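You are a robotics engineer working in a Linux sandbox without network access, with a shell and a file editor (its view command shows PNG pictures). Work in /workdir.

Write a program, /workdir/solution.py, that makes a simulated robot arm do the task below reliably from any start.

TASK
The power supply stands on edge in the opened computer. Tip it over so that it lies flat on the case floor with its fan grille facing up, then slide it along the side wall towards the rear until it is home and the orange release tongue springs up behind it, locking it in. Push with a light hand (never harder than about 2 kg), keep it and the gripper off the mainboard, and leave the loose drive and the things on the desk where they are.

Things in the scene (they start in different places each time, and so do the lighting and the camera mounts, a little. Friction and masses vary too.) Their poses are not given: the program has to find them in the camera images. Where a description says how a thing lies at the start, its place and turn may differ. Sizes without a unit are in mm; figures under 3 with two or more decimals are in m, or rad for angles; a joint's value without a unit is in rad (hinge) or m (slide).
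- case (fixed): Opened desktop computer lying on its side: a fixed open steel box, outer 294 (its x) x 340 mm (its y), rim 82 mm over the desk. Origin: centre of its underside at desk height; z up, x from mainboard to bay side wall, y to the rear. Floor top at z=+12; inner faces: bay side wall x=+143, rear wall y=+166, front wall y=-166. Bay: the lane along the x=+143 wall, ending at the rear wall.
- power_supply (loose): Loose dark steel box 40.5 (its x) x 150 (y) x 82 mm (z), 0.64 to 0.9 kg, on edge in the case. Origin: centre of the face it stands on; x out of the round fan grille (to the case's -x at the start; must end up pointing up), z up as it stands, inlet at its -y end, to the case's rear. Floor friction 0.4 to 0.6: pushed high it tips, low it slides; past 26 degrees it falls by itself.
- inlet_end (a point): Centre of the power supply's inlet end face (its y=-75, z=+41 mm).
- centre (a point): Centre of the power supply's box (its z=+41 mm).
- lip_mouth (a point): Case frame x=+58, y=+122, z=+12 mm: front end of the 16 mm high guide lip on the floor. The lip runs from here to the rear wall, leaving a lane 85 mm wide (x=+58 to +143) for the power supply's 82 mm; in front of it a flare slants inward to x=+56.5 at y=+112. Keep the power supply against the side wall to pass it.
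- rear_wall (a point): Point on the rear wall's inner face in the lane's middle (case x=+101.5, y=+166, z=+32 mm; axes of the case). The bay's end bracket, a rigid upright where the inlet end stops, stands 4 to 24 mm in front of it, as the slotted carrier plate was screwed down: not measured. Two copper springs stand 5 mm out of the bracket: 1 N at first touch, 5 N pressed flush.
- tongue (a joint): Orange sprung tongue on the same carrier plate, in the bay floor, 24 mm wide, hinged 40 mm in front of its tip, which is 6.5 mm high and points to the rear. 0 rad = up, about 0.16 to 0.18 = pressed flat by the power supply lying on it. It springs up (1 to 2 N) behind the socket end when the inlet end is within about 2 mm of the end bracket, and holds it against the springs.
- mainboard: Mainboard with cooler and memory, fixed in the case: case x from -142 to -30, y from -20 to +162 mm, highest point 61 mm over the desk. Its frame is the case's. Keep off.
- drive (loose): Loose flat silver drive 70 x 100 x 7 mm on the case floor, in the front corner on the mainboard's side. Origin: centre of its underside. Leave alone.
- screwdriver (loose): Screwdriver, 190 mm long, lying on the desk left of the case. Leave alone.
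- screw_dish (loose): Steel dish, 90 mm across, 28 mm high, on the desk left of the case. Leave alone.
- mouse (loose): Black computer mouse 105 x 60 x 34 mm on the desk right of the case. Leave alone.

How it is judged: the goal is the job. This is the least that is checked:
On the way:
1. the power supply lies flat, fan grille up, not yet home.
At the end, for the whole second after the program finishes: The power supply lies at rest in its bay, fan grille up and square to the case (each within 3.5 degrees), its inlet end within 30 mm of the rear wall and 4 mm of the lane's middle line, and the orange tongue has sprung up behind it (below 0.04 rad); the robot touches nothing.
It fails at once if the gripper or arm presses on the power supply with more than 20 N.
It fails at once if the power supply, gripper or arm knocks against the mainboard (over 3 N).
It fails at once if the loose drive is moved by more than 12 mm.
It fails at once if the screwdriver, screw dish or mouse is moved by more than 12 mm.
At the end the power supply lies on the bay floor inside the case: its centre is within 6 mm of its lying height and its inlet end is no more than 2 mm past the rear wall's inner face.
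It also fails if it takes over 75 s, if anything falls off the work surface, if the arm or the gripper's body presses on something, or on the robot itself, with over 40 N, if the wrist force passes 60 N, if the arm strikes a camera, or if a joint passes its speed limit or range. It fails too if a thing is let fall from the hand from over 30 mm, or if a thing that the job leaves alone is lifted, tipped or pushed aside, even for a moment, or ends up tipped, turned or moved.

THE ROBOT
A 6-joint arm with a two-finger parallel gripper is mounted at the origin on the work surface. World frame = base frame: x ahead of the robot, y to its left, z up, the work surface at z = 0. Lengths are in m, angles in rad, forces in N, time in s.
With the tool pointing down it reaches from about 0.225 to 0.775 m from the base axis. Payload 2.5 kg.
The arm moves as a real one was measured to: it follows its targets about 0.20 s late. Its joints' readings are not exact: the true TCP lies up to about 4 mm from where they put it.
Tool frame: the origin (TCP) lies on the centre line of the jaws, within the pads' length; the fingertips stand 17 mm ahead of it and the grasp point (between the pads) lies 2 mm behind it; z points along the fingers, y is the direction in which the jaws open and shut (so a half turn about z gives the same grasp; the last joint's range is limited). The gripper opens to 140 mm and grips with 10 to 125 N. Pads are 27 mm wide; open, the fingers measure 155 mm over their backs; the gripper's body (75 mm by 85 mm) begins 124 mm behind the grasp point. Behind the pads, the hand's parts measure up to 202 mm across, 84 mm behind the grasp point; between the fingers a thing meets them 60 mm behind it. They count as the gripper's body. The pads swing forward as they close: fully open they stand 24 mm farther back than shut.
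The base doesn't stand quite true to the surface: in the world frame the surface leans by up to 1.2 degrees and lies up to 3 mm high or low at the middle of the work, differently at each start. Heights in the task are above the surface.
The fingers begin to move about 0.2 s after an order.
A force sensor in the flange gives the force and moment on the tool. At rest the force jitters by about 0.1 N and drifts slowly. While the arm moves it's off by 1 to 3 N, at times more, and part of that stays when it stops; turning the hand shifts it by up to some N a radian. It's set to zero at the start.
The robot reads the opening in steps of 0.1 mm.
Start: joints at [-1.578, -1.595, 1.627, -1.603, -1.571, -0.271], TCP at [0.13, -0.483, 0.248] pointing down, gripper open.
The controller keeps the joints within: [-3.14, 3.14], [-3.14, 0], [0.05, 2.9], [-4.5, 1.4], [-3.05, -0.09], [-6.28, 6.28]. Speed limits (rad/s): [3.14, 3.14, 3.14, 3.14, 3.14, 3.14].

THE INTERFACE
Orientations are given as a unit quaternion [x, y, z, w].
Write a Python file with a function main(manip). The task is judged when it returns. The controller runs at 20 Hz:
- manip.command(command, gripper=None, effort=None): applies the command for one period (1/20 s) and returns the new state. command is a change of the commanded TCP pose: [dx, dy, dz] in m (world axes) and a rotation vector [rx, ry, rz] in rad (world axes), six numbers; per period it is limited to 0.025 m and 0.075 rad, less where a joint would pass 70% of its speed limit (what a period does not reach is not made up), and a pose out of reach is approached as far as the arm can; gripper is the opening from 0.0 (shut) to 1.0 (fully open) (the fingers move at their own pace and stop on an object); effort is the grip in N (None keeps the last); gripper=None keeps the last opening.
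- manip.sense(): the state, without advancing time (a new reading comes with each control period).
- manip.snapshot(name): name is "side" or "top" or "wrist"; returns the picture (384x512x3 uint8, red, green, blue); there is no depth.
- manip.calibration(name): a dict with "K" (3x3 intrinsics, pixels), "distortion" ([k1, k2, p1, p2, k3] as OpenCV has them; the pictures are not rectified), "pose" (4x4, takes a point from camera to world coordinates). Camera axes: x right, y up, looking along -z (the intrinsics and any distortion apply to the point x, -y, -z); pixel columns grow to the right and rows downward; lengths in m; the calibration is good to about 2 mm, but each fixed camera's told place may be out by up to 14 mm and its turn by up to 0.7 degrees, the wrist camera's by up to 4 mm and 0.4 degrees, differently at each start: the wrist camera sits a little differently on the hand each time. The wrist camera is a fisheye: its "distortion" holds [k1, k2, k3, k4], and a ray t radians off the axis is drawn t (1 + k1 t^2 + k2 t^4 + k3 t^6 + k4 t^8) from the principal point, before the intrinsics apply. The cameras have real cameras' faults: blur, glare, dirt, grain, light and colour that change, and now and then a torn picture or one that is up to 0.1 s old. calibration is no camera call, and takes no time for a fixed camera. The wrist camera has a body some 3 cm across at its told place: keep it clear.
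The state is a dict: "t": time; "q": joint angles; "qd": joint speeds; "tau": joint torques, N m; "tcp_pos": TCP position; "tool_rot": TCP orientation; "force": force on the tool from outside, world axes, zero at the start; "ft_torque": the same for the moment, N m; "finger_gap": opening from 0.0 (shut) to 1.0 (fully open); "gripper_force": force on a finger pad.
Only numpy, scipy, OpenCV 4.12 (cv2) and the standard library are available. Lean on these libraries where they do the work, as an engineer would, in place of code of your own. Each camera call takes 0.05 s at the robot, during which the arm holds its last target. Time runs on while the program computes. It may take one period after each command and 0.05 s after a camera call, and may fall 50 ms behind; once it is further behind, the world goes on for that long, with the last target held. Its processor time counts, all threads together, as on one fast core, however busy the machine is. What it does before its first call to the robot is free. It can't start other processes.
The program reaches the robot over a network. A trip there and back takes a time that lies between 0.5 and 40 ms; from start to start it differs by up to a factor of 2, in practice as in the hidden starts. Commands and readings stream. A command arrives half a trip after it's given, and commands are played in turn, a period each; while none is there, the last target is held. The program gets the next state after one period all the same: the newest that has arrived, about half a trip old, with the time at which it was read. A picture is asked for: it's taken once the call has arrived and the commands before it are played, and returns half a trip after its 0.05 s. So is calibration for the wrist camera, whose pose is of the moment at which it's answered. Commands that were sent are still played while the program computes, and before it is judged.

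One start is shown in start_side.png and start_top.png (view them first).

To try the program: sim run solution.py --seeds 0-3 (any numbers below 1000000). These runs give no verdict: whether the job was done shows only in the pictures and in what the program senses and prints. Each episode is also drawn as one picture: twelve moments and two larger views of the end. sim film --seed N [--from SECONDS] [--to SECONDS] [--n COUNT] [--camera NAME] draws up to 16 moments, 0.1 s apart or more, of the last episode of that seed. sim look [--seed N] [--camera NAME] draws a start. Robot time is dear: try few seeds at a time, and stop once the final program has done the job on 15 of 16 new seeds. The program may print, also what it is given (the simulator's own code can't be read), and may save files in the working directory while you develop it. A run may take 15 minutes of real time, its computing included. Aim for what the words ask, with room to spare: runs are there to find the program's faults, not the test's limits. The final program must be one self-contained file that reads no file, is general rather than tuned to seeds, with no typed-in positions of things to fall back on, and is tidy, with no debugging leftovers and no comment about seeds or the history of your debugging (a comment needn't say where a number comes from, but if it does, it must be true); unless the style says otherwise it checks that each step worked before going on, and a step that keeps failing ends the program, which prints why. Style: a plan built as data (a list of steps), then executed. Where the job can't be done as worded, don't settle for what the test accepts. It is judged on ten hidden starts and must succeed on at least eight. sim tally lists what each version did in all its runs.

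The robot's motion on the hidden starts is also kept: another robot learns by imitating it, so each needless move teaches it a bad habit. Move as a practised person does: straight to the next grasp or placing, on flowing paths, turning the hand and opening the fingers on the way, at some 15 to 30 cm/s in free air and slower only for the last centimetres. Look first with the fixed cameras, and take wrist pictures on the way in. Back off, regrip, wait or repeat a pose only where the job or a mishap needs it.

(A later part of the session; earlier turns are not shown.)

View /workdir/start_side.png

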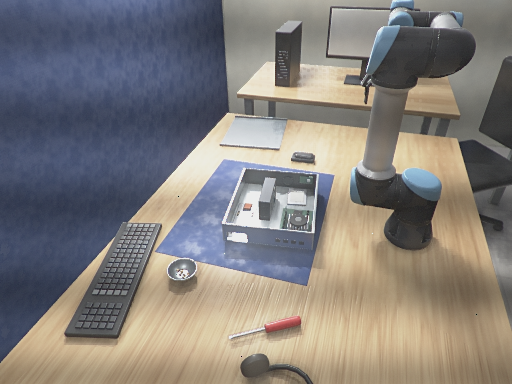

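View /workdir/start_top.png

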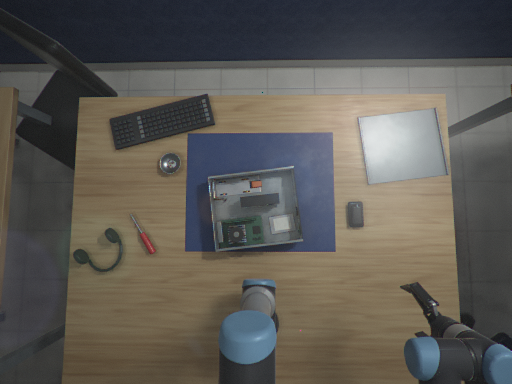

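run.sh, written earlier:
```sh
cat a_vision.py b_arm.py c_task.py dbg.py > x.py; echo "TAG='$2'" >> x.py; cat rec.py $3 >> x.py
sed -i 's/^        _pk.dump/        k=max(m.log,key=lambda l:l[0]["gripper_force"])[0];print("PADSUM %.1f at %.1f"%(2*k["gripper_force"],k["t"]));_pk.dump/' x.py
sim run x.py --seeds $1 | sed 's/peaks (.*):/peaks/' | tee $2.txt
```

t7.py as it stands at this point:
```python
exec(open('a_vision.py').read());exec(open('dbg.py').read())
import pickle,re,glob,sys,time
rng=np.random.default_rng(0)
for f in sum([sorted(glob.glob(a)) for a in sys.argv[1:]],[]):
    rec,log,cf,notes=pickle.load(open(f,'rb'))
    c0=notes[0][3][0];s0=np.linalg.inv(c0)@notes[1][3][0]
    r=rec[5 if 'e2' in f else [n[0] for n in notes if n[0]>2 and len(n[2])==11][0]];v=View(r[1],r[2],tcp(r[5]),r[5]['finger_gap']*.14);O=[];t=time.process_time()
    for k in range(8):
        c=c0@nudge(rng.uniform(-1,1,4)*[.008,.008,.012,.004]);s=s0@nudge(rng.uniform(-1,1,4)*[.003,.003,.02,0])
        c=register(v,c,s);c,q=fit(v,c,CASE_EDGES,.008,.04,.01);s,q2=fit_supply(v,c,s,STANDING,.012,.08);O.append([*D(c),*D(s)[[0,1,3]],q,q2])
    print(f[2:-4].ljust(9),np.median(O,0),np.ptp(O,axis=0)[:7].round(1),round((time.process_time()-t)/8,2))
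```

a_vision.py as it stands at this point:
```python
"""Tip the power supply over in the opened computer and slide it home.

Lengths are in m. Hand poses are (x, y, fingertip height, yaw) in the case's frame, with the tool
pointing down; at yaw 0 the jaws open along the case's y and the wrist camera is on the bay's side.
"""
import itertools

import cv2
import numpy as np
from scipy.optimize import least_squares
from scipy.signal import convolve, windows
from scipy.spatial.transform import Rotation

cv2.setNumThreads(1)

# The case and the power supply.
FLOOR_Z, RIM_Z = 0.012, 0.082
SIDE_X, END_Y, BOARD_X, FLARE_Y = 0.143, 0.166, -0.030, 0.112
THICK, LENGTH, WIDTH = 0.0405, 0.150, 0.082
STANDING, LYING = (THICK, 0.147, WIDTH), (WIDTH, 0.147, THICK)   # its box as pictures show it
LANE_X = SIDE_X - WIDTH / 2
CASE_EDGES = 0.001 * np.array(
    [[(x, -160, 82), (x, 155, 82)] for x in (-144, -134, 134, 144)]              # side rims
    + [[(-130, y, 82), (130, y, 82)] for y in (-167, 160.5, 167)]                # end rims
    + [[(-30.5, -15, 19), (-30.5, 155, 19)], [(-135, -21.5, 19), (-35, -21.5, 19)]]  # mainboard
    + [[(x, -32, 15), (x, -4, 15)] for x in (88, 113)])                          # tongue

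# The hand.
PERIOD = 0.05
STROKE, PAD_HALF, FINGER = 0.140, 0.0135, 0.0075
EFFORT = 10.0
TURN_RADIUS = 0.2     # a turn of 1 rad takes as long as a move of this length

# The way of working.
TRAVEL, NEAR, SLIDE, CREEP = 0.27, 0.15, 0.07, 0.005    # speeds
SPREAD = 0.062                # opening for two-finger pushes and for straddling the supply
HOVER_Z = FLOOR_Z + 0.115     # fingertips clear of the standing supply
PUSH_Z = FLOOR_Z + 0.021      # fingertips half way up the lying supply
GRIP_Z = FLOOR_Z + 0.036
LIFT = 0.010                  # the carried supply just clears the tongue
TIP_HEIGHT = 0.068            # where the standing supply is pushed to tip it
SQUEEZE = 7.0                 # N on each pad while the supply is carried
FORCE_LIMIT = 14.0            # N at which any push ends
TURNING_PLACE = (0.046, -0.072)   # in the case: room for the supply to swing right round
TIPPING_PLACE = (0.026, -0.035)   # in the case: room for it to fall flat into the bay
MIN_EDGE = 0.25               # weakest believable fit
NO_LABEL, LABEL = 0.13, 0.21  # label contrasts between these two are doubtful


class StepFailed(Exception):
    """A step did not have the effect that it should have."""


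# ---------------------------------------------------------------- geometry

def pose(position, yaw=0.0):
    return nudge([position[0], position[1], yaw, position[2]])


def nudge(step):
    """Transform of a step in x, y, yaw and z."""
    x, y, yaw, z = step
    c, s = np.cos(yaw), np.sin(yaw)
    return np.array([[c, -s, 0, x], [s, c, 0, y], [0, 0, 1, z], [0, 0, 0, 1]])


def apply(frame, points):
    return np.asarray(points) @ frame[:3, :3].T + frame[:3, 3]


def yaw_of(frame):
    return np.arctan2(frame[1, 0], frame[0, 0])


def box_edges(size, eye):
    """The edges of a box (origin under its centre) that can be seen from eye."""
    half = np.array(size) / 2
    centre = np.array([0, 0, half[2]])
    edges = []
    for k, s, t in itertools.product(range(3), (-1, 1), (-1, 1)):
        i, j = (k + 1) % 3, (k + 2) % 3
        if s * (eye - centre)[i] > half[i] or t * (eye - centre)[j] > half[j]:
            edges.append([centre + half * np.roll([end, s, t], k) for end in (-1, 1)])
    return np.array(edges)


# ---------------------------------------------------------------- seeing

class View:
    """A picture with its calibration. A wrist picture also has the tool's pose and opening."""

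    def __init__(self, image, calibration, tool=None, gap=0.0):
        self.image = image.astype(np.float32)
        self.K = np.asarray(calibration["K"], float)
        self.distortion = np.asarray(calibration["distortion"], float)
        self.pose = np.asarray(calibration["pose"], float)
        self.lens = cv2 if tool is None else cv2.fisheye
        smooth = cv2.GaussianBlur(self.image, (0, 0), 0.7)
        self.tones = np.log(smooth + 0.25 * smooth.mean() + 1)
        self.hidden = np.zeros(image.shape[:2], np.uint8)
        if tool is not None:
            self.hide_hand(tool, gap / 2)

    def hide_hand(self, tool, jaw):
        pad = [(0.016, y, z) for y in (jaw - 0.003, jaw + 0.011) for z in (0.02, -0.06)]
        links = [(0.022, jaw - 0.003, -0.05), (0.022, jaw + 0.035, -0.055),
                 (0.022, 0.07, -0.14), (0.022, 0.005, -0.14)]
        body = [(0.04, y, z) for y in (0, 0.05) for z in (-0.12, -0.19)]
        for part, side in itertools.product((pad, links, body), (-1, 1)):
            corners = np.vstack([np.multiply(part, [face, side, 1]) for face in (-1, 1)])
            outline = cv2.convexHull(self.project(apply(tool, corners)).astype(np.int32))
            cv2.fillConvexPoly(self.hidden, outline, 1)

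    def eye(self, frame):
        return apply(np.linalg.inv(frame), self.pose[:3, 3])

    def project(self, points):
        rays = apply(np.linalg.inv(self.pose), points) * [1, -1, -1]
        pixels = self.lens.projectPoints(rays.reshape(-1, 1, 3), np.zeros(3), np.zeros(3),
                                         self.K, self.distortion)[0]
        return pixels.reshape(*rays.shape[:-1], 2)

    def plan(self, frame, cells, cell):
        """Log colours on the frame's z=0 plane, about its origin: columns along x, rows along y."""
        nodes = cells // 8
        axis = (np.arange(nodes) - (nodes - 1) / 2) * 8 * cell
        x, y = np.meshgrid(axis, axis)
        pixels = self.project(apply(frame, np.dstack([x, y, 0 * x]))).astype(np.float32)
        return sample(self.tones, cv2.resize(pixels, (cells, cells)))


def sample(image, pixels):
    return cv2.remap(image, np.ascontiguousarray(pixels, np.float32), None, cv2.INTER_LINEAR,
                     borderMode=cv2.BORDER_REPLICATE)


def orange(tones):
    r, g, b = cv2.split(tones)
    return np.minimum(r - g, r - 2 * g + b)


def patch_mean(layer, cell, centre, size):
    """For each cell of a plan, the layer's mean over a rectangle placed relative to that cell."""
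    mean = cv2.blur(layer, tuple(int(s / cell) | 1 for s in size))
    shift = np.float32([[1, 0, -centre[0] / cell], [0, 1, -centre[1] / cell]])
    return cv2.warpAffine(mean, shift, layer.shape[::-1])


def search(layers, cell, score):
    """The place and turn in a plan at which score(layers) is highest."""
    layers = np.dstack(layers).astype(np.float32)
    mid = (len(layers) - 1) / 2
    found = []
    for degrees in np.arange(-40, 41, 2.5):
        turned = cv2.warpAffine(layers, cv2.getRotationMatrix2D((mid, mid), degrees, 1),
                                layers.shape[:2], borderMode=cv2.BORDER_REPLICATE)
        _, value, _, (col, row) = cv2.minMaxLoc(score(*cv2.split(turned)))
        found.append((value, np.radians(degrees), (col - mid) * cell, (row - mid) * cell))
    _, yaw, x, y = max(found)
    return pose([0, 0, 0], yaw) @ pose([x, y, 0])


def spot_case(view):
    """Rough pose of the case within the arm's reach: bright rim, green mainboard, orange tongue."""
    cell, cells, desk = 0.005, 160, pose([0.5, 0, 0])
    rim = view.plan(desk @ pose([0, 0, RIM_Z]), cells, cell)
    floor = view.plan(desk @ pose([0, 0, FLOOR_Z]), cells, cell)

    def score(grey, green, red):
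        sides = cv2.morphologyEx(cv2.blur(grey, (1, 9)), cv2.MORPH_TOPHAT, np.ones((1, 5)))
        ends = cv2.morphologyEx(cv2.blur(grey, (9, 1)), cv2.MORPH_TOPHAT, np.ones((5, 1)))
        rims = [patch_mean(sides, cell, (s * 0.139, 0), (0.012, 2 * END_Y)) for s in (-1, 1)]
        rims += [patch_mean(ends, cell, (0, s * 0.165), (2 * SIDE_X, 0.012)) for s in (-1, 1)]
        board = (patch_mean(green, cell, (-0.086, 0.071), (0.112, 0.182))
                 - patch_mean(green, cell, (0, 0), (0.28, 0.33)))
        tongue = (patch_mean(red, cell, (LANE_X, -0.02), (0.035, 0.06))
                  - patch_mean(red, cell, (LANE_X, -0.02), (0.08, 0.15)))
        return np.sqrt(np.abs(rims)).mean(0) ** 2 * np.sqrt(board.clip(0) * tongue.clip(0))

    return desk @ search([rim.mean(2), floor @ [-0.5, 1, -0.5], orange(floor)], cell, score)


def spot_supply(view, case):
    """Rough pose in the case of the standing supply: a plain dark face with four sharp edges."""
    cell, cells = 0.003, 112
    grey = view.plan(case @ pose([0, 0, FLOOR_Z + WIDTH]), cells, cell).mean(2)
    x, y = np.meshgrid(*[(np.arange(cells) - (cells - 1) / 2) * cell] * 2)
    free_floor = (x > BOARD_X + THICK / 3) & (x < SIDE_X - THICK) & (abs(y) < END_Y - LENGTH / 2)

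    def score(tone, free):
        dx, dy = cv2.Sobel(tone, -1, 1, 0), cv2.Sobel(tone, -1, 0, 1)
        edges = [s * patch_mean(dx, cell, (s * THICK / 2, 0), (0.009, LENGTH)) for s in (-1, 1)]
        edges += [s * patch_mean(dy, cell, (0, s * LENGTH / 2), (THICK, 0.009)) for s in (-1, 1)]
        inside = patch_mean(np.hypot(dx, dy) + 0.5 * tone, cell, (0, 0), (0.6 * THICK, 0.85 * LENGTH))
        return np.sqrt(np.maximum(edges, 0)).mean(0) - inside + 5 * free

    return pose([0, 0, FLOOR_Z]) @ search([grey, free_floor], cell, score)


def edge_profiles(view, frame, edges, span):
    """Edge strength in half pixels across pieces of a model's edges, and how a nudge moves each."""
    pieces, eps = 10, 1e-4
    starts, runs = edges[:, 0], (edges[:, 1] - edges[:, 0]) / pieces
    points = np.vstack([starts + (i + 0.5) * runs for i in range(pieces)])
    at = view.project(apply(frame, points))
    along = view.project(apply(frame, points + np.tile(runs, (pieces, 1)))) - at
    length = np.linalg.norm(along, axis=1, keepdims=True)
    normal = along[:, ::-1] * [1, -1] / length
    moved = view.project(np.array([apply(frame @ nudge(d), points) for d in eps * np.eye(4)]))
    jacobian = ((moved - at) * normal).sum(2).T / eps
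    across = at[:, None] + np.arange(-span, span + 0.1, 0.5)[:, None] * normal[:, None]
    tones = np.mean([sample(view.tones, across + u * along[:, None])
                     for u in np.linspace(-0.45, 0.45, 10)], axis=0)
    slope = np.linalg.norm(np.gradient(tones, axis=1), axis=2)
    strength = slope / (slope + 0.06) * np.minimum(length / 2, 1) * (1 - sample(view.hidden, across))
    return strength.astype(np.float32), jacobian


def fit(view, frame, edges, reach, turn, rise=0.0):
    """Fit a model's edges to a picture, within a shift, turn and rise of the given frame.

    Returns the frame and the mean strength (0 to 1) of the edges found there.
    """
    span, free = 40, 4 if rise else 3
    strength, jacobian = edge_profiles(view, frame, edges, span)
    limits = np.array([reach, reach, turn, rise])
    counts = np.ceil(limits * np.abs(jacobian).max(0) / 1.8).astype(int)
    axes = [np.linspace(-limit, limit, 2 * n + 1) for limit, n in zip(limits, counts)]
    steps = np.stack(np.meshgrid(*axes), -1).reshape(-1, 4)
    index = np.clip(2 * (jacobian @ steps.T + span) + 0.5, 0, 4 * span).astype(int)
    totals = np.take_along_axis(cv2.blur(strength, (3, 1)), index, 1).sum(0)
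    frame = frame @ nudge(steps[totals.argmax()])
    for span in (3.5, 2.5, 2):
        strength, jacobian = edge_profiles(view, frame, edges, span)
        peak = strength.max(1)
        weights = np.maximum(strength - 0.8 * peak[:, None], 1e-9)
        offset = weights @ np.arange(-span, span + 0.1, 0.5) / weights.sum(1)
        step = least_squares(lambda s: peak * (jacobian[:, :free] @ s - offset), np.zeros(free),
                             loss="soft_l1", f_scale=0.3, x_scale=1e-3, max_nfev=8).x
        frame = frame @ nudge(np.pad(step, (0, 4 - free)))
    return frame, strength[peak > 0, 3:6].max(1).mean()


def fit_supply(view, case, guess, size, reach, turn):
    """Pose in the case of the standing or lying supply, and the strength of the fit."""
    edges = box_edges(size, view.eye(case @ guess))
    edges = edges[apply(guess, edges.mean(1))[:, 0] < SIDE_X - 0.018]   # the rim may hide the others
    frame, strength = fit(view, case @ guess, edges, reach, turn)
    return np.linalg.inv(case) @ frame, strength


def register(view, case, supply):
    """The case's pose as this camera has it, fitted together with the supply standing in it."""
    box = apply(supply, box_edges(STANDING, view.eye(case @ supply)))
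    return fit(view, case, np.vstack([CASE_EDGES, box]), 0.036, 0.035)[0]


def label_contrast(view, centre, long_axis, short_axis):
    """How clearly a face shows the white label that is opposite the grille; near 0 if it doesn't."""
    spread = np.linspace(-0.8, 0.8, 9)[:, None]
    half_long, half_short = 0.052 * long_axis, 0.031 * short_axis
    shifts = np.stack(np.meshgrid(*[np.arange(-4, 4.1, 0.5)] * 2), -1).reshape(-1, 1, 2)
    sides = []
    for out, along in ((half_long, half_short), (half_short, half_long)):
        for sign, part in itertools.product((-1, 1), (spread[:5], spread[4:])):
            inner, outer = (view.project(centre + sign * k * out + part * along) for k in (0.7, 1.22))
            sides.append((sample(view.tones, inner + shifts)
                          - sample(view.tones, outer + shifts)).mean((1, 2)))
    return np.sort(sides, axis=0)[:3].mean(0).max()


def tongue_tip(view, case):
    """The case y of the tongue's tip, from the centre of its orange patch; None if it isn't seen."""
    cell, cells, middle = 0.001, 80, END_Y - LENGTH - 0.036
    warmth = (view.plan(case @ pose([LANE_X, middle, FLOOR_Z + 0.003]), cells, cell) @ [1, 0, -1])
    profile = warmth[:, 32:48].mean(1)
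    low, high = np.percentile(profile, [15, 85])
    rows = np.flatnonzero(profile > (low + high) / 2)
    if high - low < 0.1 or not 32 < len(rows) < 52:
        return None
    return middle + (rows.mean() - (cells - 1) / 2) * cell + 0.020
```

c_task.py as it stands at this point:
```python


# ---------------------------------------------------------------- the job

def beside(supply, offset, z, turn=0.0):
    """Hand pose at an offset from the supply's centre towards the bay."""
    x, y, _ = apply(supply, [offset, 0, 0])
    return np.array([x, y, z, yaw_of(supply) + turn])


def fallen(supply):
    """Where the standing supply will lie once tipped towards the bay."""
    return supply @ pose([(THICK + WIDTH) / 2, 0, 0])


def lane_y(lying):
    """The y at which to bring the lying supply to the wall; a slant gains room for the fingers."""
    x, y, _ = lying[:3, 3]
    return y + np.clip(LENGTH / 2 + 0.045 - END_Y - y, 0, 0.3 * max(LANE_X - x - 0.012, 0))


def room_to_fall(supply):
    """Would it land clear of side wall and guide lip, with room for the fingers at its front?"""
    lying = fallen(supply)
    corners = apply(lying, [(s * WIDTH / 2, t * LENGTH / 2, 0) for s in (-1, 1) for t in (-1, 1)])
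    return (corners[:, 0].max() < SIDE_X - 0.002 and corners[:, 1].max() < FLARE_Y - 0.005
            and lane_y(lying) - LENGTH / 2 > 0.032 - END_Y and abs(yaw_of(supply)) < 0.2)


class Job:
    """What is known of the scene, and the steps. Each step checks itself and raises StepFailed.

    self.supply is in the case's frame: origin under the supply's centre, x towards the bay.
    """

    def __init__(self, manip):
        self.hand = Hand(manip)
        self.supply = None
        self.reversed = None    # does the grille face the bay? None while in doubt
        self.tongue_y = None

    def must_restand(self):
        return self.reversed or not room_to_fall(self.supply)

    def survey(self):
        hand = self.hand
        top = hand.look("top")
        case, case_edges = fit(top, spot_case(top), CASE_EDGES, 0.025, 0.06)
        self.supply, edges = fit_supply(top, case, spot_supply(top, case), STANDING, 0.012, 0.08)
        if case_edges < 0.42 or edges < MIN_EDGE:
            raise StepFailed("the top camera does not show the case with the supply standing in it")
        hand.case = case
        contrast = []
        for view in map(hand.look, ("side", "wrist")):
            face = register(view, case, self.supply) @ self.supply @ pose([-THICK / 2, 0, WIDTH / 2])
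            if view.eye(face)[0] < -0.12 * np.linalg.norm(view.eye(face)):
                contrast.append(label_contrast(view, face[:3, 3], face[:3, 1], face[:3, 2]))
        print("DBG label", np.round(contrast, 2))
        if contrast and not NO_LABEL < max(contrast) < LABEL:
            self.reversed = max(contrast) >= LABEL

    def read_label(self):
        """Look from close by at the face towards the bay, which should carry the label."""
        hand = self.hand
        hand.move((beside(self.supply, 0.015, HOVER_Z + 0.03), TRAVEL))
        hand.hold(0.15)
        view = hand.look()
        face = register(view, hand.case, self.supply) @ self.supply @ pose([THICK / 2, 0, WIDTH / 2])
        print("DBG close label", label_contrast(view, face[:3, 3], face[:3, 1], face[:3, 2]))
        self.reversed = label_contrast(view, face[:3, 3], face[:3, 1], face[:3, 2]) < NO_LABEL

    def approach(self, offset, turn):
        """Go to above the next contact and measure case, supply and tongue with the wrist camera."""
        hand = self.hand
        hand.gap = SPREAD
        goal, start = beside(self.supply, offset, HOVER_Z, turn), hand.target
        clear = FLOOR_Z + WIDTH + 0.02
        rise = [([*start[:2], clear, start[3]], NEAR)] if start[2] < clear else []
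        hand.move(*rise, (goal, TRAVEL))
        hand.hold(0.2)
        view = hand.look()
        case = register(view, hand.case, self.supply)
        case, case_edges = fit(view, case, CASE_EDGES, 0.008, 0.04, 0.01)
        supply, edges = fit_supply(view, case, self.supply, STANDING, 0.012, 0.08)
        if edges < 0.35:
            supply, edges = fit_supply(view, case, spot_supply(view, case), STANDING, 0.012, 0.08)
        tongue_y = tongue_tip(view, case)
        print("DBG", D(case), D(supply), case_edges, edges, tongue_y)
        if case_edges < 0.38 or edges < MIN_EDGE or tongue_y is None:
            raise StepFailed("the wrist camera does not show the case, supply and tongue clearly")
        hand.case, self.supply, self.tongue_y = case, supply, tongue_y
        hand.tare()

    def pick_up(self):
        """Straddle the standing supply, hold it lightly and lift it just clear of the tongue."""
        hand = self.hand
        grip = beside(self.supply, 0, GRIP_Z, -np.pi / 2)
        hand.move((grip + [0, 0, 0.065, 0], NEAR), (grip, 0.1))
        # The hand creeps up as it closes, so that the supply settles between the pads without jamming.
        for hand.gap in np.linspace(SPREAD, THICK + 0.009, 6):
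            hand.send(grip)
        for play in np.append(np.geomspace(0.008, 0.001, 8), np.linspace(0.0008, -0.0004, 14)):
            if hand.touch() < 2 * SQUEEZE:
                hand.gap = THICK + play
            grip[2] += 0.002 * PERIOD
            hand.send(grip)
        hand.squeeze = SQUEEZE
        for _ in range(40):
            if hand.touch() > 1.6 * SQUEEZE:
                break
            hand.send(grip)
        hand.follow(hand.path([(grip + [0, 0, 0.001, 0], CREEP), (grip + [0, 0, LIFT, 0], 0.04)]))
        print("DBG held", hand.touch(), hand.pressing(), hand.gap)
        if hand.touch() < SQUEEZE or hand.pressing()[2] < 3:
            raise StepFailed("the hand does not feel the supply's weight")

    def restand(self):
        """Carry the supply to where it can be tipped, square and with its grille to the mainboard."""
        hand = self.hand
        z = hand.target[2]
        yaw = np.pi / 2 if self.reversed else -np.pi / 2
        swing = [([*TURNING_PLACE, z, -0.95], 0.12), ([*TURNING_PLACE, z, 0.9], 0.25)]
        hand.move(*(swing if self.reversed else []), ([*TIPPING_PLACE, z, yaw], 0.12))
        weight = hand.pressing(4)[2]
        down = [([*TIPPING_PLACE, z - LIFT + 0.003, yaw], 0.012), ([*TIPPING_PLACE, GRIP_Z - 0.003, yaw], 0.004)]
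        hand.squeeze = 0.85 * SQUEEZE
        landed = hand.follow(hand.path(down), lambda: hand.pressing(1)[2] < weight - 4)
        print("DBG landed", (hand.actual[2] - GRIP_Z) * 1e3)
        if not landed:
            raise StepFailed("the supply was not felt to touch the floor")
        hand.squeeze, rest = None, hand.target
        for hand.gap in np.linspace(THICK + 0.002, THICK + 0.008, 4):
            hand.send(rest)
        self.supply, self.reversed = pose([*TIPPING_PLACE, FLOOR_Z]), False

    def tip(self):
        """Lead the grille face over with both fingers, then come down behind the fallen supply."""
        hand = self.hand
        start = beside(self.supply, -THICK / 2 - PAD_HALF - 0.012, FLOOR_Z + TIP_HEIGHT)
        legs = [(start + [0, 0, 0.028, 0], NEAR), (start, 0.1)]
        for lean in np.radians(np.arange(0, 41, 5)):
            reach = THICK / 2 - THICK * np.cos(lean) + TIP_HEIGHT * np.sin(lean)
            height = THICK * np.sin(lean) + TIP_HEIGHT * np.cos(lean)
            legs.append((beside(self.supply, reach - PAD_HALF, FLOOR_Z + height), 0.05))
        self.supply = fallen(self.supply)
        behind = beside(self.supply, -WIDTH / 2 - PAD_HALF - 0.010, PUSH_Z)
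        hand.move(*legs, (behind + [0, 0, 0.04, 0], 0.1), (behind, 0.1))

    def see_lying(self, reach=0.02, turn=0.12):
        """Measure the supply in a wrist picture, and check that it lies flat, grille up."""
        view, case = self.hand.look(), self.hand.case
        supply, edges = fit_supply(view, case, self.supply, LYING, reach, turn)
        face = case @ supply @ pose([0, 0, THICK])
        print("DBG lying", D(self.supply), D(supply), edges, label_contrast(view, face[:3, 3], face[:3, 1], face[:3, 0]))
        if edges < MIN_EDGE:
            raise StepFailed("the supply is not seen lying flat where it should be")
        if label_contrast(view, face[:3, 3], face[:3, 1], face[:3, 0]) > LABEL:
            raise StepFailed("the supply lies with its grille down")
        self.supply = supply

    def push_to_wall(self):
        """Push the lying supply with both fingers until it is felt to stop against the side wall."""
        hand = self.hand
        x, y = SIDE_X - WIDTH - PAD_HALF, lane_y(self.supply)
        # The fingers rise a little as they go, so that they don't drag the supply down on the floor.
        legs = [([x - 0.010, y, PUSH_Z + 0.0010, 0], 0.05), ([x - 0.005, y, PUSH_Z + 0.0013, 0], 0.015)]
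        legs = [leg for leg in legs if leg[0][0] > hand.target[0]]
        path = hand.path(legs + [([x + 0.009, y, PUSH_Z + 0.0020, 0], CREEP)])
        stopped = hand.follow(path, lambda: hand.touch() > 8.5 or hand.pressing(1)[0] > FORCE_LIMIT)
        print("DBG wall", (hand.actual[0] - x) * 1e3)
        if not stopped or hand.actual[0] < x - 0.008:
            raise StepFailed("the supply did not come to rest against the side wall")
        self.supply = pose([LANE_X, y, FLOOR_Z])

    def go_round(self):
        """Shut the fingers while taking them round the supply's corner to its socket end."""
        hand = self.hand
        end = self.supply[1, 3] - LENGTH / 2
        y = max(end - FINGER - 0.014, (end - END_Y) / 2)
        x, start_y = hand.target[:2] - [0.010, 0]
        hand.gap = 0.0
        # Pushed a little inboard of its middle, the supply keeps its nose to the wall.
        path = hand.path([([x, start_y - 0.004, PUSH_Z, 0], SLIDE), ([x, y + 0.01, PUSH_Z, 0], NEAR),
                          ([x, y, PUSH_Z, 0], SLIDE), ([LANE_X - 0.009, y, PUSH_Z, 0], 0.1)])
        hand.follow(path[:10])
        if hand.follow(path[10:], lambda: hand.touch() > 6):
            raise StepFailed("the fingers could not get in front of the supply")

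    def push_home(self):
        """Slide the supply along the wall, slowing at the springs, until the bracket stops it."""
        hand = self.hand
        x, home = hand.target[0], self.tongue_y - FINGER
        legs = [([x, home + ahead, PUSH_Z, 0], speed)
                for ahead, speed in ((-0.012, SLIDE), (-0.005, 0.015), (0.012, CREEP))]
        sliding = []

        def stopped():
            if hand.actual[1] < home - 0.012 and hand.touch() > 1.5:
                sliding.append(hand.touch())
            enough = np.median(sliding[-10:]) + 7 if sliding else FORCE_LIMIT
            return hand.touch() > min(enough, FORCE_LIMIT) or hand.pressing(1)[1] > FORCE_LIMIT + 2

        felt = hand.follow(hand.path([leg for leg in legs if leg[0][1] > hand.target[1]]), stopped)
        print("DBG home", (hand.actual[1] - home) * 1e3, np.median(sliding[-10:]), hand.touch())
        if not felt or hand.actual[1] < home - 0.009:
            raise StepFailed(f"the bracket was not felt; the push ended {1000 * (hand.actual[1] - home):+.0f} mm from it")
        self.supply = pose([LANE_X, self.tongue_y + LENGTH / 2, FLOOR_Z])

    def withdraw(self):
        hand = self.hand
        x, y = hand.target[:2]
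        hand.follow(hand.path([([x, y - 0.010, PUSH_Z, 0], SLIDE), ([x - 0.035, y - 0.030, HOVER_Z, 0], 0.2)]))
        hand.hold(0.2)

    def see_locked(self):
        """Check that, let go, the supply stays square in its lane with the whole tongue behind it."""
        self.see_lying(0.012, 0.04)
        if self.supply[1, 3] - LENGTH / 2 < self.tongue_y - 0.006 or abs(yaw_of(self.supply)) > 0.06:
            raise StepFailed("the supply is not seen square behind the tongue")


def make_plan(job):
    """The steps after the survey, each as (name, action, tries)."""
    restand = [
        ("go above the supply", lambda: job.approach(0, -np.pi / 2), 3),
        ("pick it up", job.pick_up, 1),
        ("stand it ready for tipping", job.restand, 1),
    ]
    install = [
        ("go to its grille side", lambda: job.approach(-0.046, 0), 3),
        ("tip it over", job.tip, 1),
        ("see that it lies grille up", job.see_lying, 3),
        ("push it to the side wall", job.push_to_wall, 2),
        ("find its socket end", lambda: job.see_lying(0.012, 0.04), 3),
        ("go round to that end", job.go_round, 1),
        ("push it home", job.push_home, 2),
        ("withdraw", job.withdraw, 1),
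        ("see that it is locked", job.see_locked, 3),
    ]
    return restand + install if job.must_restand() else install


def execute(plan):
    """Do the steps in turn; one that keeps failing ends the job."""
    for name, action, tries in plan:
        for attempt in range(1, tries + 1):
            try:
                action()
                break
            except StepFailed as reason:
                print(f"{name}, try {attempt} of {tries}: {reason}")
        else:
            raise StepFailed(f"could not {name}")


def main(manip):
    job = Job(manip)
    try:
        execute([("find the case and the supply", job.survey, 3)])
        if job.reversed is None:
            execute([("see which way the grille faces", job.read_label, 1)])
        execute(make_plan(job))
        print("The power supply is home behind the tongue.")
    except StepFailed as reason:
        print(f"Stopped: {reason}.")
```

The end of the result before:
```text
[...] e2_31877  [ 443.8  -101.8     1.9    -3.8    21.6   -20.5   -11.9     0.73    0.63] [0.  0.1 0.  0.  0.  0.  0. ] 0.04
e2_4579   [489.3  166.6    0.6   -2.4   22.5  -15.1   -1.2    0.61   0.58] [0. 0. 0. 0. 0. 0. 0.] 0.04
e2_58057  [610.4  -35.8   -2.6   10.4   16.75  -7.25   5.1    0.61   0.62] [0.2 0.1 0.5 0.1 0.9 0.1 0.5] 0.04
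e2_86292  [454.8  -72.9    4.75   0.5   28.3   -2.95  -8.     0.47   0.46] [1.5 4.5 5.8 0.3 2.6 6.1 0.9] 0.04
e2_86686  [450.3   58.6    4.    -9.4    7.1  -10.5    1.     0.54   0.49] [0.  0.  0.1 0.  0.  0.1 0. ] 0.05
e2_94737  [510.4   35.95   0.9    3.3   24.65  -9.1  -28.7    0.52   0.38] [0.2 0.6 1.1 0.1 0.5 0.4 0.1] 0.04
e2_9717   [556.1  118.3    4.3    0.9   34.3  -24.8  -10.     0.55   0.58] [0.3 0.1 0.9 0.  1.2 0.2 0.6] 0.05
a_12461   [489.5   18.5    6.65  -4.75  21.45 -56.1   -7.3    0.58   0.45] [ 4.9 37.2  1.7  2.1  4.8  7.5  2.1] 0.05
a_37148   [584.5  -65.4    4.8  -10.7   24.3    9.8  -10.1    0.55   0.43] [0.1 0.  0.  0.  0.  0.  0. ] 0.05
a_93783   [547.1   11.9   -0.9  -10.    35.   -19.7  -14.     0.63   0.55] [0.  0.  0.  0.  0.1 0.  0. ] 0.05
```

```bash
cd /workdir; python3 - <<'E'
s=open('a_vision.py').read()
a=s.index("CASE_EDGES = ");b=s.index("\n# The hand.")
s=s[:a]+'''
# Edges of the case: their two ends in mm, and the colour that grows towards their left, if known.
ANY, LIGHT, GREEN, ORANGE = np.array([(0, 0, 0), (0.6, 0.6, 0.6), (-2, 3, -1), (2, 0, -2)])
CASE_MODEL = np.array([
    [(-144, -160, 82), (-144, 155, 82), ANY], [(-134, -160, 82), (-134, 155, 82), LIGHT],  # side rims
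    [(144, -160, 82), (144, 155, 82), ANY], [(134, 155, 82), (134, -160, 82), LIGHT],
    [(-130, 167, 82), (130, 167, 82), ANY], [(-130, 160.5, 82), (130, 160.5, 82), LIGHT],  # rear rim
    [(-130, -167, 82), (0, -167, 82), ANY], [(0, -167, 82), (130, -167, 82), ANY],         # front rim
    [(-30.5, -15, 19), (-30.5, 155, 19), GREEN], [(-135, -21.5, 19), (-35, -21.5, 19), GREEN],  # board
    [(88, -4, 15), (88, -32, 15), ORANGE], [(113, -32, 15), (113, -4, 15), ORANGE],        # tongue
])
CASE_EDGES, CASE_TINTS = 0.001 * CASE_MODEL[:, :2], CASE_MODEL[:, 2]
'''+s[b:]
s=s.replace("def edge_profiles(view, frame, edges, span)","def edge_profiles(view, frame, edges, tints, span)").replace("edge_profiles(view, frame, edges, span)","edge_profiles(view, frame, edges, tints, span)")
s=s.replace('''    slope = np.linalg.norm(np.gradient(tones, axis=1), axis=2)
''','''    change, tints = np.gradient(tones, axis=1), np.tile(tints, (pieces, 1))[:, None]
    slope = np.where(tints.any(2), (change * tints).sum(2).clip(0), np.linalg.norm(change, axis=2))
''')
s=s.replace("def fit(view, frame, edges, reach","def fit(view, frame, edges, tints, reach")
s=s.replace("fit(view, case @ guess, edges, reach, turn)","fit(view, case @ guess, edges, [ANY] * len(edges), reach, turn)")
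s=s.replace("    return fit(view, case, np.vstack([CASE_EDGES, box]), 0.036, 0.035)[0]","    tints = np.vstack([CASE_TINTS] + [ANY] * len(box))\n    return fit(view, case, np.vstack([CASE_EDGES, box]), tints, 0.036, 0.035)[0]")
open('a_vision.py','w').write(s)
E
sed -i 's/CASE_EDGES,/CASE_EDGES, CASE_TINTS,/' c_task.py t7.py
sed -i 's/len(n\[2\])==11/len(n[2]) in (11,12)/; s/^rng=/T=[];rng=/' t7.py; cat >> t7.py <<'E'
    T.append(draw(v,[(c,CASE_EDGES),(c@s,STANDING)],c[:3,3],135,500))
sheet(T,4)
E
OMP_NUM_THREADS=1 python3 t7.py 'd/e2_*' 'd/a_*'
```

View /workdir/z.png

```text
e2_12461  [486.9   17.7    4.3   -4.4   20.   -54.5   -7.4    0.6    0.59] [0.  0.1 0.  0.  0.  0.  0. ] 0.09
e2_23210  [437.8   61.7    4.9   -3.6   19.7  -10.5   -3.2    0.6    0.53] [0.  0.  0.  0.  0.  0.  0.1] 0.08
e2_25455  [422.5   31.5    4.8    3.1   20.3  -23.    -5.6    0.58   0.55] [0. 0. 0. 0. 0. 0. 0.] 0.08
e2_2920   [510.3  -21.3    2.8  -10.5   28.4  -13.9    8.5    0.56   0.52] [0. 0. 0. 0. 0. 0. 0.] 0.08
e2_3098   [521.7   37.4   -0.6   -9.8   11.   -29.8  -17.4    0.61   0.63] [0.1 0.  0.  0.1 0.  0.1 0. ] 0.08
e2_31877  [ 442.7  -101.2     1.8    -4.1    22.8   -21.    -11.6     0.74    0.63] [0.  0.  0.  0.1 0.  0.  0. ] 0.08
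e2_4579   [488.6  167.5    0.3   -2.9   23.3  -15.7   -0.7    0.61   0.58] [0. 0. 0. 0. 0. 0. 0.] 0.09
e2_58057  [609.5  -35.8   -3.4   10.3   17.5   -7.5    5.2    0.62   0.63] [0.1 0.  0.  0.  0.8 0.1 0.4] 0.08
e2_86292  [455.7  -77.2   -0.8    0.7   28.6   -2.7   -8.1    0.54   0.65] [0.  0.  0.  0.  1.1 0.2 0.2] 0.08
e2_86686  [450.4   60.     2.3   -9.4    7.1  -11.6    1.1    0.58   0.51] [0. 0. 0. 0. 0. 0. 0.] 0.08
e2_94737  [510.2   36.5    1.     3.1   24.8   -9.5  -28.5    0.54   0.38] [0. 0. 0. 0. 0. 0. 0.] 0.08
e2_9717   [556.2  119.6    3.6    0.4   34.5  -25.8   -9.5    0.58   0.6 ] [0.  0.  0.  0.  0.9 0.2 0.6] 0.08
a_12461   [489.25  18.15   5.85  -4.45  21.7  -54.7   -7.75   0.61   0.46] [0.3 0.5 0.6 0.4 0.4 1.8 0.4] 0.1
a_37148   [584.3  -64.4    5.5  -10.8   24.6    8.9  -10.     0.57   0.42] [0.  0.  0.  0.  0.1 0.1 0. ] 0.09
a_93783   [546.7   12.9   -1.4  -10.3   35.5  -20.5  -13.8    0.65   0.56] [0.1 0.  0.  0.  0.  0.  0. ] 0.06
```

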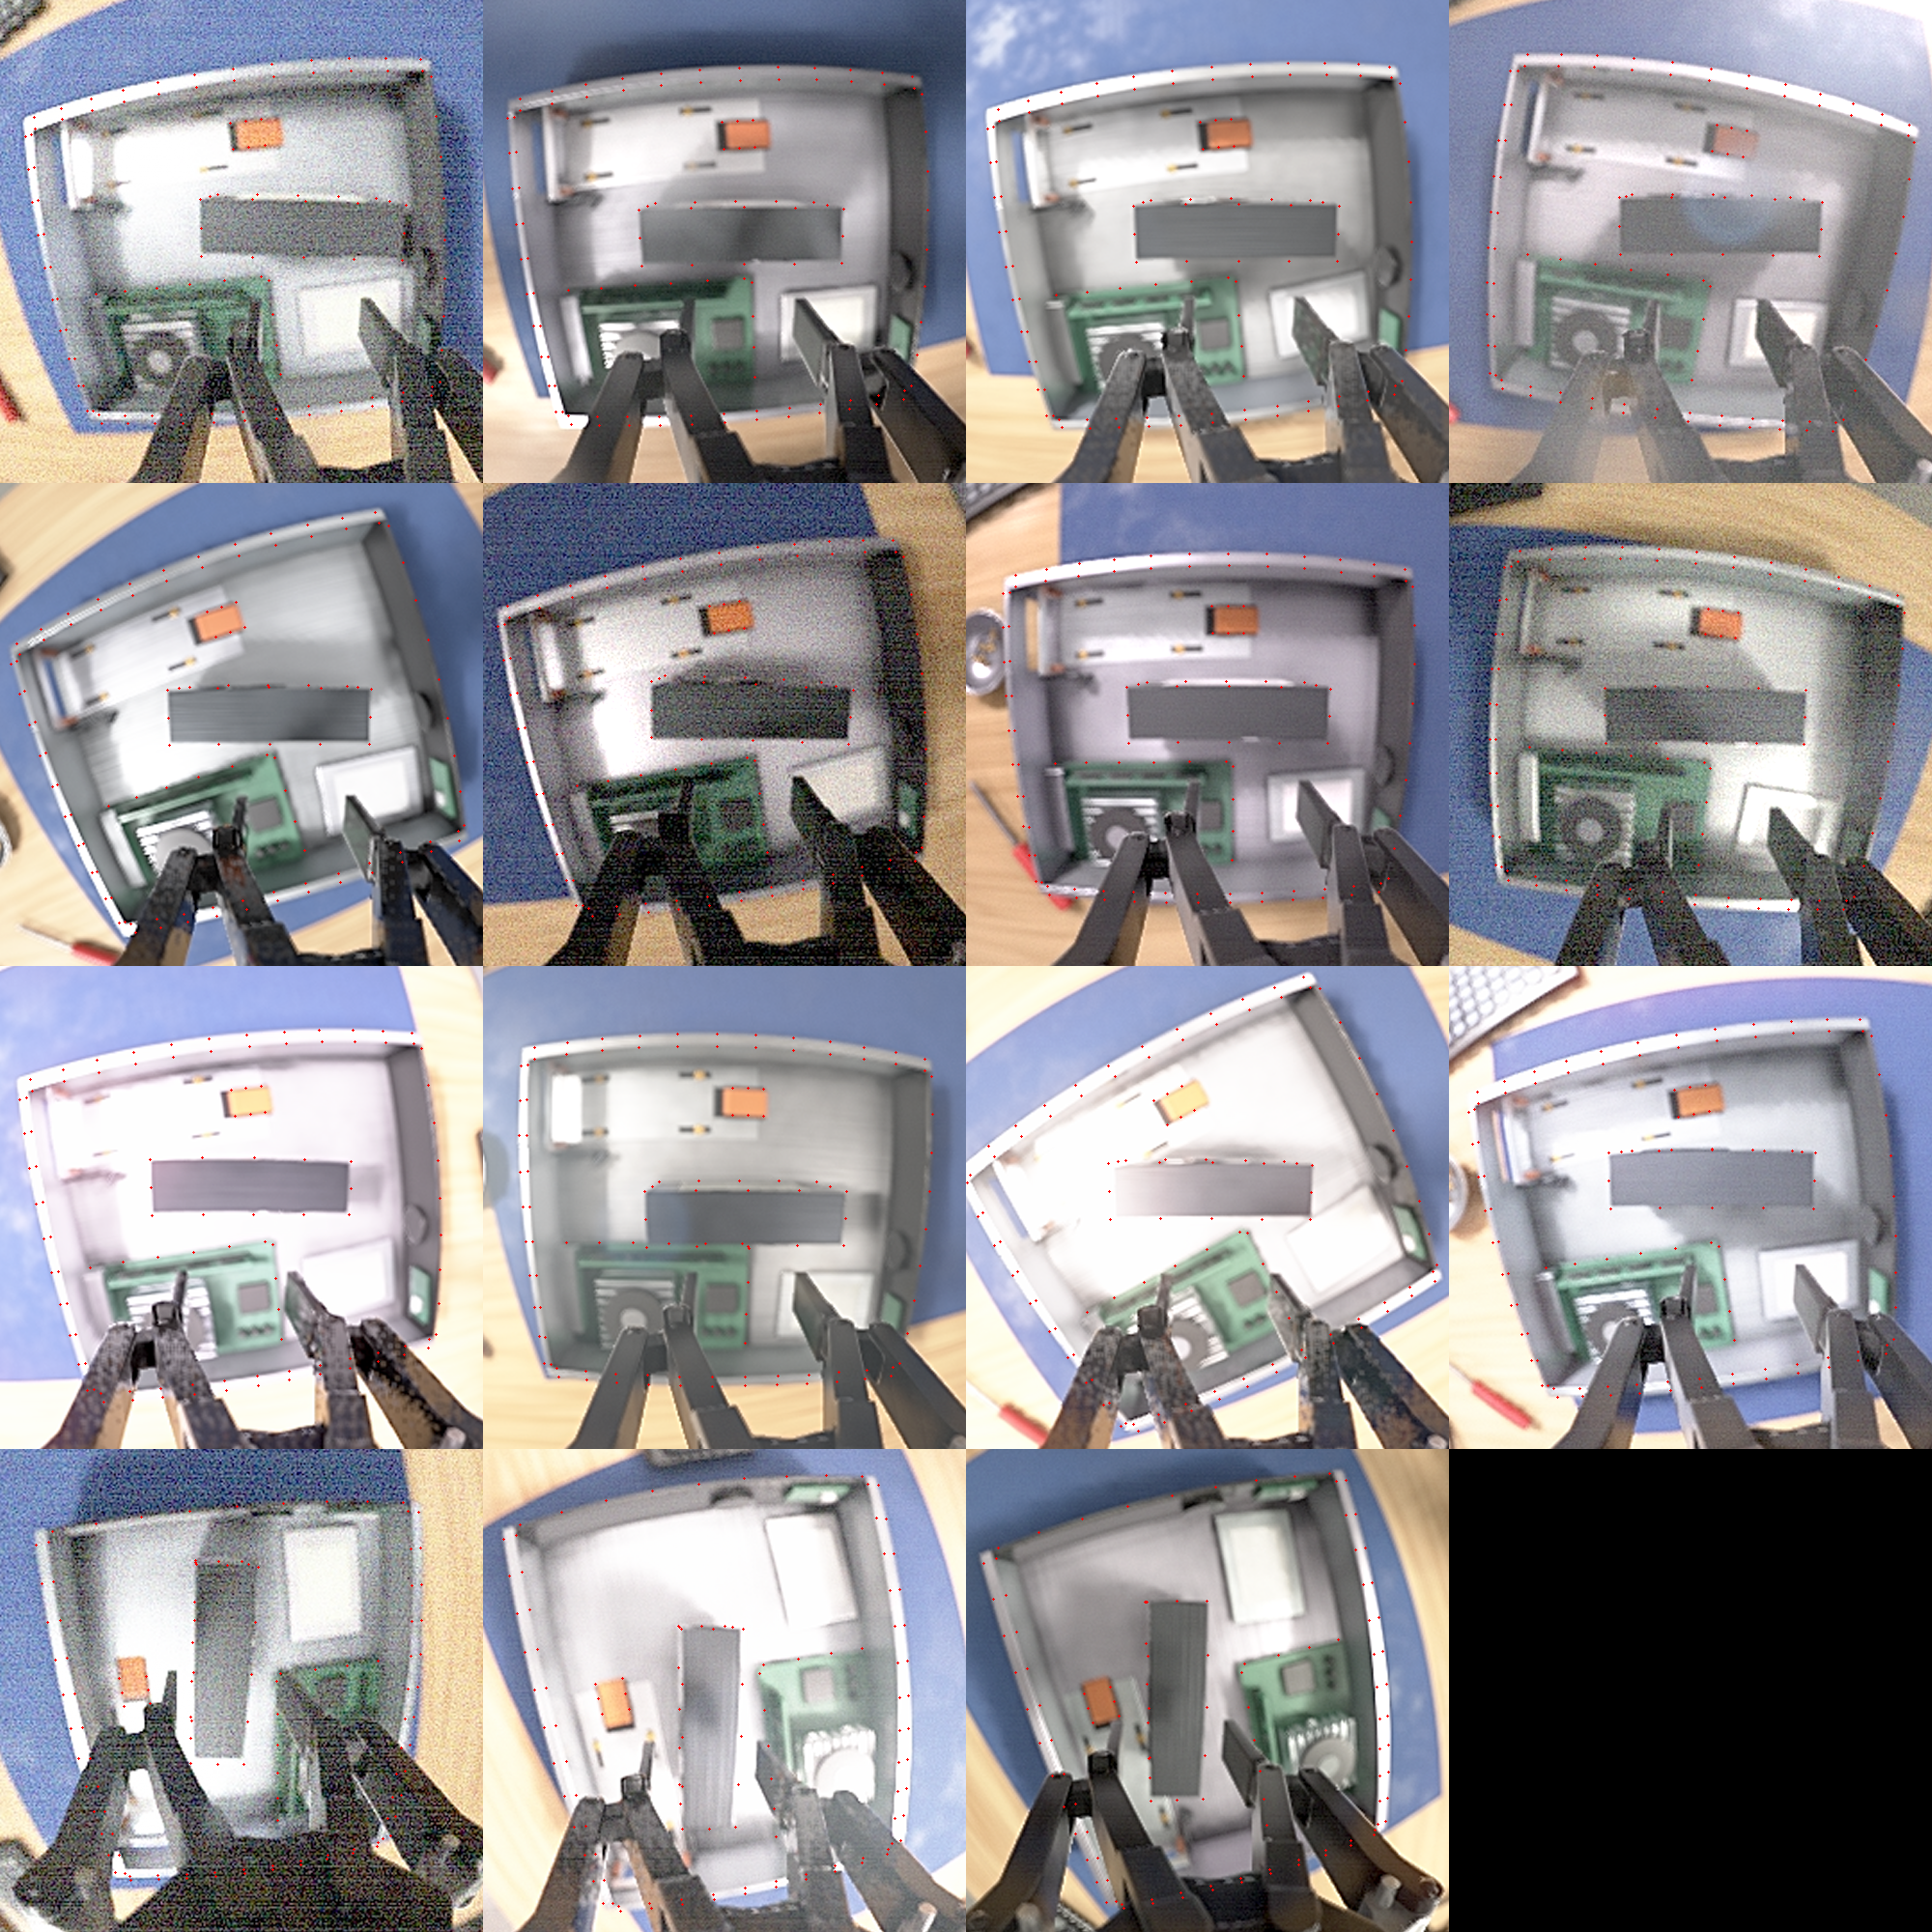

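```bash
cd /workdir; python3 - <<'E'
s=open('c_task.py').read()
s=s.replace('''        tongue_y = tongue_tip(view, case)
''','').replace("case_edges, edges, tongue_y)","case_edges, edges, tongue_tip(view, case))").replace(" or tongue_y is None:",":").replace("the case, supply and tongue clearly","the case and the supply clearly").replace("measure case, supply and tongue with","measure case and supply with")
s=s.replace('''hand.case, self.supply, self.tongue_y = case, supply, tongue_y
        hand.tare()
''','''hand.case, self.supply = case, supply
        hand.tare()
        return view

    def go_above(self):
        self.approach(0, -np.pi / 2)

    def go_beside(self):
        view = self.approach(STAND_OFF, 0)
        self.tongue_y = tongue_tip(view, self.hand.case)
        if self.tongue_y is None:
            raise StepFailed("the wrist camera does not show the tongue")
''').replace("lambda: job.approach(0, -np.pi / 2)","job.go_above").replace("lambda: job.approach(-0.046, 0)","job.go_beside").replace("-THICK / 2 - PAD_HALF - 0.012, FLOOR_Z","STAND_OFF, FLOOR_Z")
open('c_task.py','w').write(s)
E
sed -i 's|^TIP_HEIGHT = |STAND_OFF = -THICK / 2 - PAD_HALF - 0.012   # from the standing supply'"'"'s centre, before the push\nTIP_HEIGHT = |' a_vision.py
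cat > probe.py <<'E'
_mp=make_plan
def make_plan(job):
    def probe():
        h=job.hand;y=job.tongue_y-.014
        h.move(([LANE_X,y,.06,0],.15),([LANE_X,y,.028,0],.05));h.hold(.5);h.tare();L=[]
        h.follow(h.path([([LANE_X,y,.002,0],.004)]),lambda:L.append([(h.actual[2]-FLOOR_Z)*1e3,-h.pressing(3)[2]]) or h.pressing(1)[2]<-6)
        print('PROBE',np.array(L[::-4][::-1]).T.round(1))
    return _mp(job)+[('probe',probe,1)]
E
bash run.sh 0,64,2,50 b probe.py
```

```text
seed 0: ran (36.06 s, 0.27 s of it while the program computed)
  peaks {'wrist_N': 17.45, 'joint_speed': 0.42}
  printed:
    DBG label [0.74 0.21]
    DBG [584.3 -64.4   5.6 -10.8] [ 24.7   8.9  12.  -10. ] 0.57476115 0.4263105 0.009500000000000017
    DBG held 14.976043403148651 [-0.14 -0.52  9.1 ] 0.04005184926556423
    DBG landed 1.1861131461161496
    DBG [579.6 -63.8   6.5 -11.2] [ 28.4 -29.5  12.    0.2] 0.52999467 0.3377185 0.010000000000000018
    DBG lying [ 89.6 -29.2  12.    0.2] [ 93.8 -23.1  12.    3.7] 0.39999315 -0.0055015436
    DBG wall 2.7173347955045113
    DBG lying [102.  -23.1  12.    0. ] [106.5 -24.8  12.    0.3] 0.51838005 -0.2978498
    DBG home -4.587152171632277 11.55481243506074 14.300732323899865
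    DBG lying [102.  85.  12.   0.] [103.5  79.7  12.    1.6] 0.40455166 -0.067836694
    PROBE [[16.  15.8 15.1 14.3 13.5 12.7 11.9 11.1 10.3  9.5  8.7  7.9  7.1  6.3  5.5  4.7  3.9  3.1  2.3  1.7  1.2]
     [ 0.   0.1  0.1 -0.  -0.1  0.1  0.1  0.1  0.1  0.1 -0.   0.3  0.3  0.2  0.3 -0.   0.1  0.   0.1  1.6  5.4]]
    The power supply is home behind the tongue.
    PADSUM 15.0 at 7.4
    FILE d/b_37148.pkl
seed 64: ran (36.13 s, 0.23 s of it while the program computed)
  peaks {'wrist_N': 13.49, 'joint_speed': 0.42}
  printed:
    DBG label [0.83]
    DBG [546.7  12.9  -1.3 -10.2] [ 35.5 -20.5  12.  -13.9] 0.6519109 0.5548171 -0.0009999999999999835
    DBG held 14.964546114206314 [0.33 0.2  7.88] 0.04006594562314451
    DBG landed 2.207223878119308
    DBG [544.3  18.   -4.7 -10.5] [ 30.1 -37.3  12.   -0.1] 0.59893936 0.5836505 1.734723475976807e-17
    DBG lying [ 91.3 -37.4  12.   -0.1] [ 96.  -35.1  12.    4.1] 0.5513312 -0.01936709
    DBG wall 0.6608638721512516
    DBG lying [102.  -35.1  12.    0. ] [105.8 -36.1  12.    0.3] 0.6108215 -0.23941855
    DBG home -1.6618905771041101 3.6574428645690205 12.480706369969994
    DBG lying [102.  75.  12.   0.] [103.9  74.   12.    0.3] 0.5340296 -0.2456755
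    PROBE [[16.  16.  15.5 14.7 13.9 13.1 12.3 11.5 10.7  9.9  9.1  8.3  7.5  6.7  5.9  5.1  4.4  3.6  3.   2.4  1.7]
     [ 0.1  0.1  0.  -0.1  0.1 -0.2 -0.3 -0.1 -0.2 -0.2 -0.4 -0.3 -0.5 -0.4 -0.4 -0.2  0.2  1.2  2.4  4.   5.5]]
    The power supply is home behind the tongue.
    PADSUM 15.0 at 8.7
    FILE d/b_93783.pkl
seed 2: ran (25.99 s, 0.17 s of it while the program computed)
  peaks {'wrist_N': 18.1, 'joint_speed': 0.25}
  printed:
    DBG label [0.06 0.  ]
    DBG [450.2  59.9   2.3  -9.5] [  7.3 -11.5  12.    0.8] 0.55097544 0.4989238 0.004500000000000018
    DBG lying [ 68.6 -10.7  12.    0.8] [ 69.6 -11.6  12.    0.5] 0.3730443 -0.07244369
    DBG wall 2.4296296411040474
    DBG lying [102.  -11.6  12.    0. ] [103.5 -11.9  12.   -0.2] 0.4066782 -0.12759833
    DBG home 1.0034818449087337 6.998035936849192 16.399151561781764
    DBG lying [102.   79.5  12.    0. ] [102.8  77.5  12.    0.4] 0.37925446 -0.086885534
    PROBE [[16.  15.6 14.9 14.1 13.3 12.5 11.7 10.9 10.1  9.3  8.5  7.7  6.9  6.1  5.3  4.5  3.7  2.9  2.1  1.4  0.6 -0.1 -0.9 -1.6 -2.3 -3.1 -3.8]
     [ 0.1  0.   0.1 -0.2 -0.3 -0.2 -0.2 -0.1  0.  -0.1 -0.1  0.1  0.2  0.1  0.2  0.2 -0.1  0.2  0.2  1.7  1.8  2.1  3.   3.6  4.6  5.1  5.9]]
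    The power supply is home behind the tongue.
    PADSUM 17.6 at 15.7
    FILE d/b_86686.pkl
seed 50: ran (23.44 s, 0.17 s of it while the program computed)
  peaks {'wrist_N': 15.31, 'joint_speed': 0.2}
  printed:
    DBG label [0.07]
    DBG [609.  -35.9  -3.7  10.4] [17.8 -7.7 12.   4.8] 0.61359835 0.6228819 0.0030000000000000165
    DBG lying [78.8 -2.6 12.   4.8] [81.7 -3.6 12.   5. ] 0.51926136 -0.02902478
    DBG wall 0.09660857096371878
    DBG lying [102.   -3.6  12.    0. ] [104.6  -4.5  12.    0.5] 0.6515155 -0.18501383
    DBG home 0.261396782718977 5.811119719874114 14.813851537182927
    DBG lying [102.  78.  12.   0.] [103.1  74.5  12.    0.4] 0.5909531 -0.143966
    PROBE [[16.  15.8 15.1 14.3 13.5 12.7 11.9 11.1 10.3  9.5  8.7  7.9  7.1  6.3  5.5  4.7  3.9  3.3  2.9]
     [-0.1 -0.1  0.   0.1  0.1 -0.1  0.2  0.2  0.   0.1 -0.1  0.1 -0.1 -0.2 -0.2 -0.   0.   1.7  5.5]]
    The power supply is home behind the tongue.
    PADSUM 15.8 at 14.8
    FILE d/b_58057.pkl
seed 0 drawn, picture: /workdir/pics/film_31_0.png
seed 2 drawn, picture: /workdir/pics/film_31_2.png
seed 50 drawn, picture: /workdir/pics/film_31_50.png
seed 64 drawn, picture: /workdir/pics/film_31_64.png
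4 run
```

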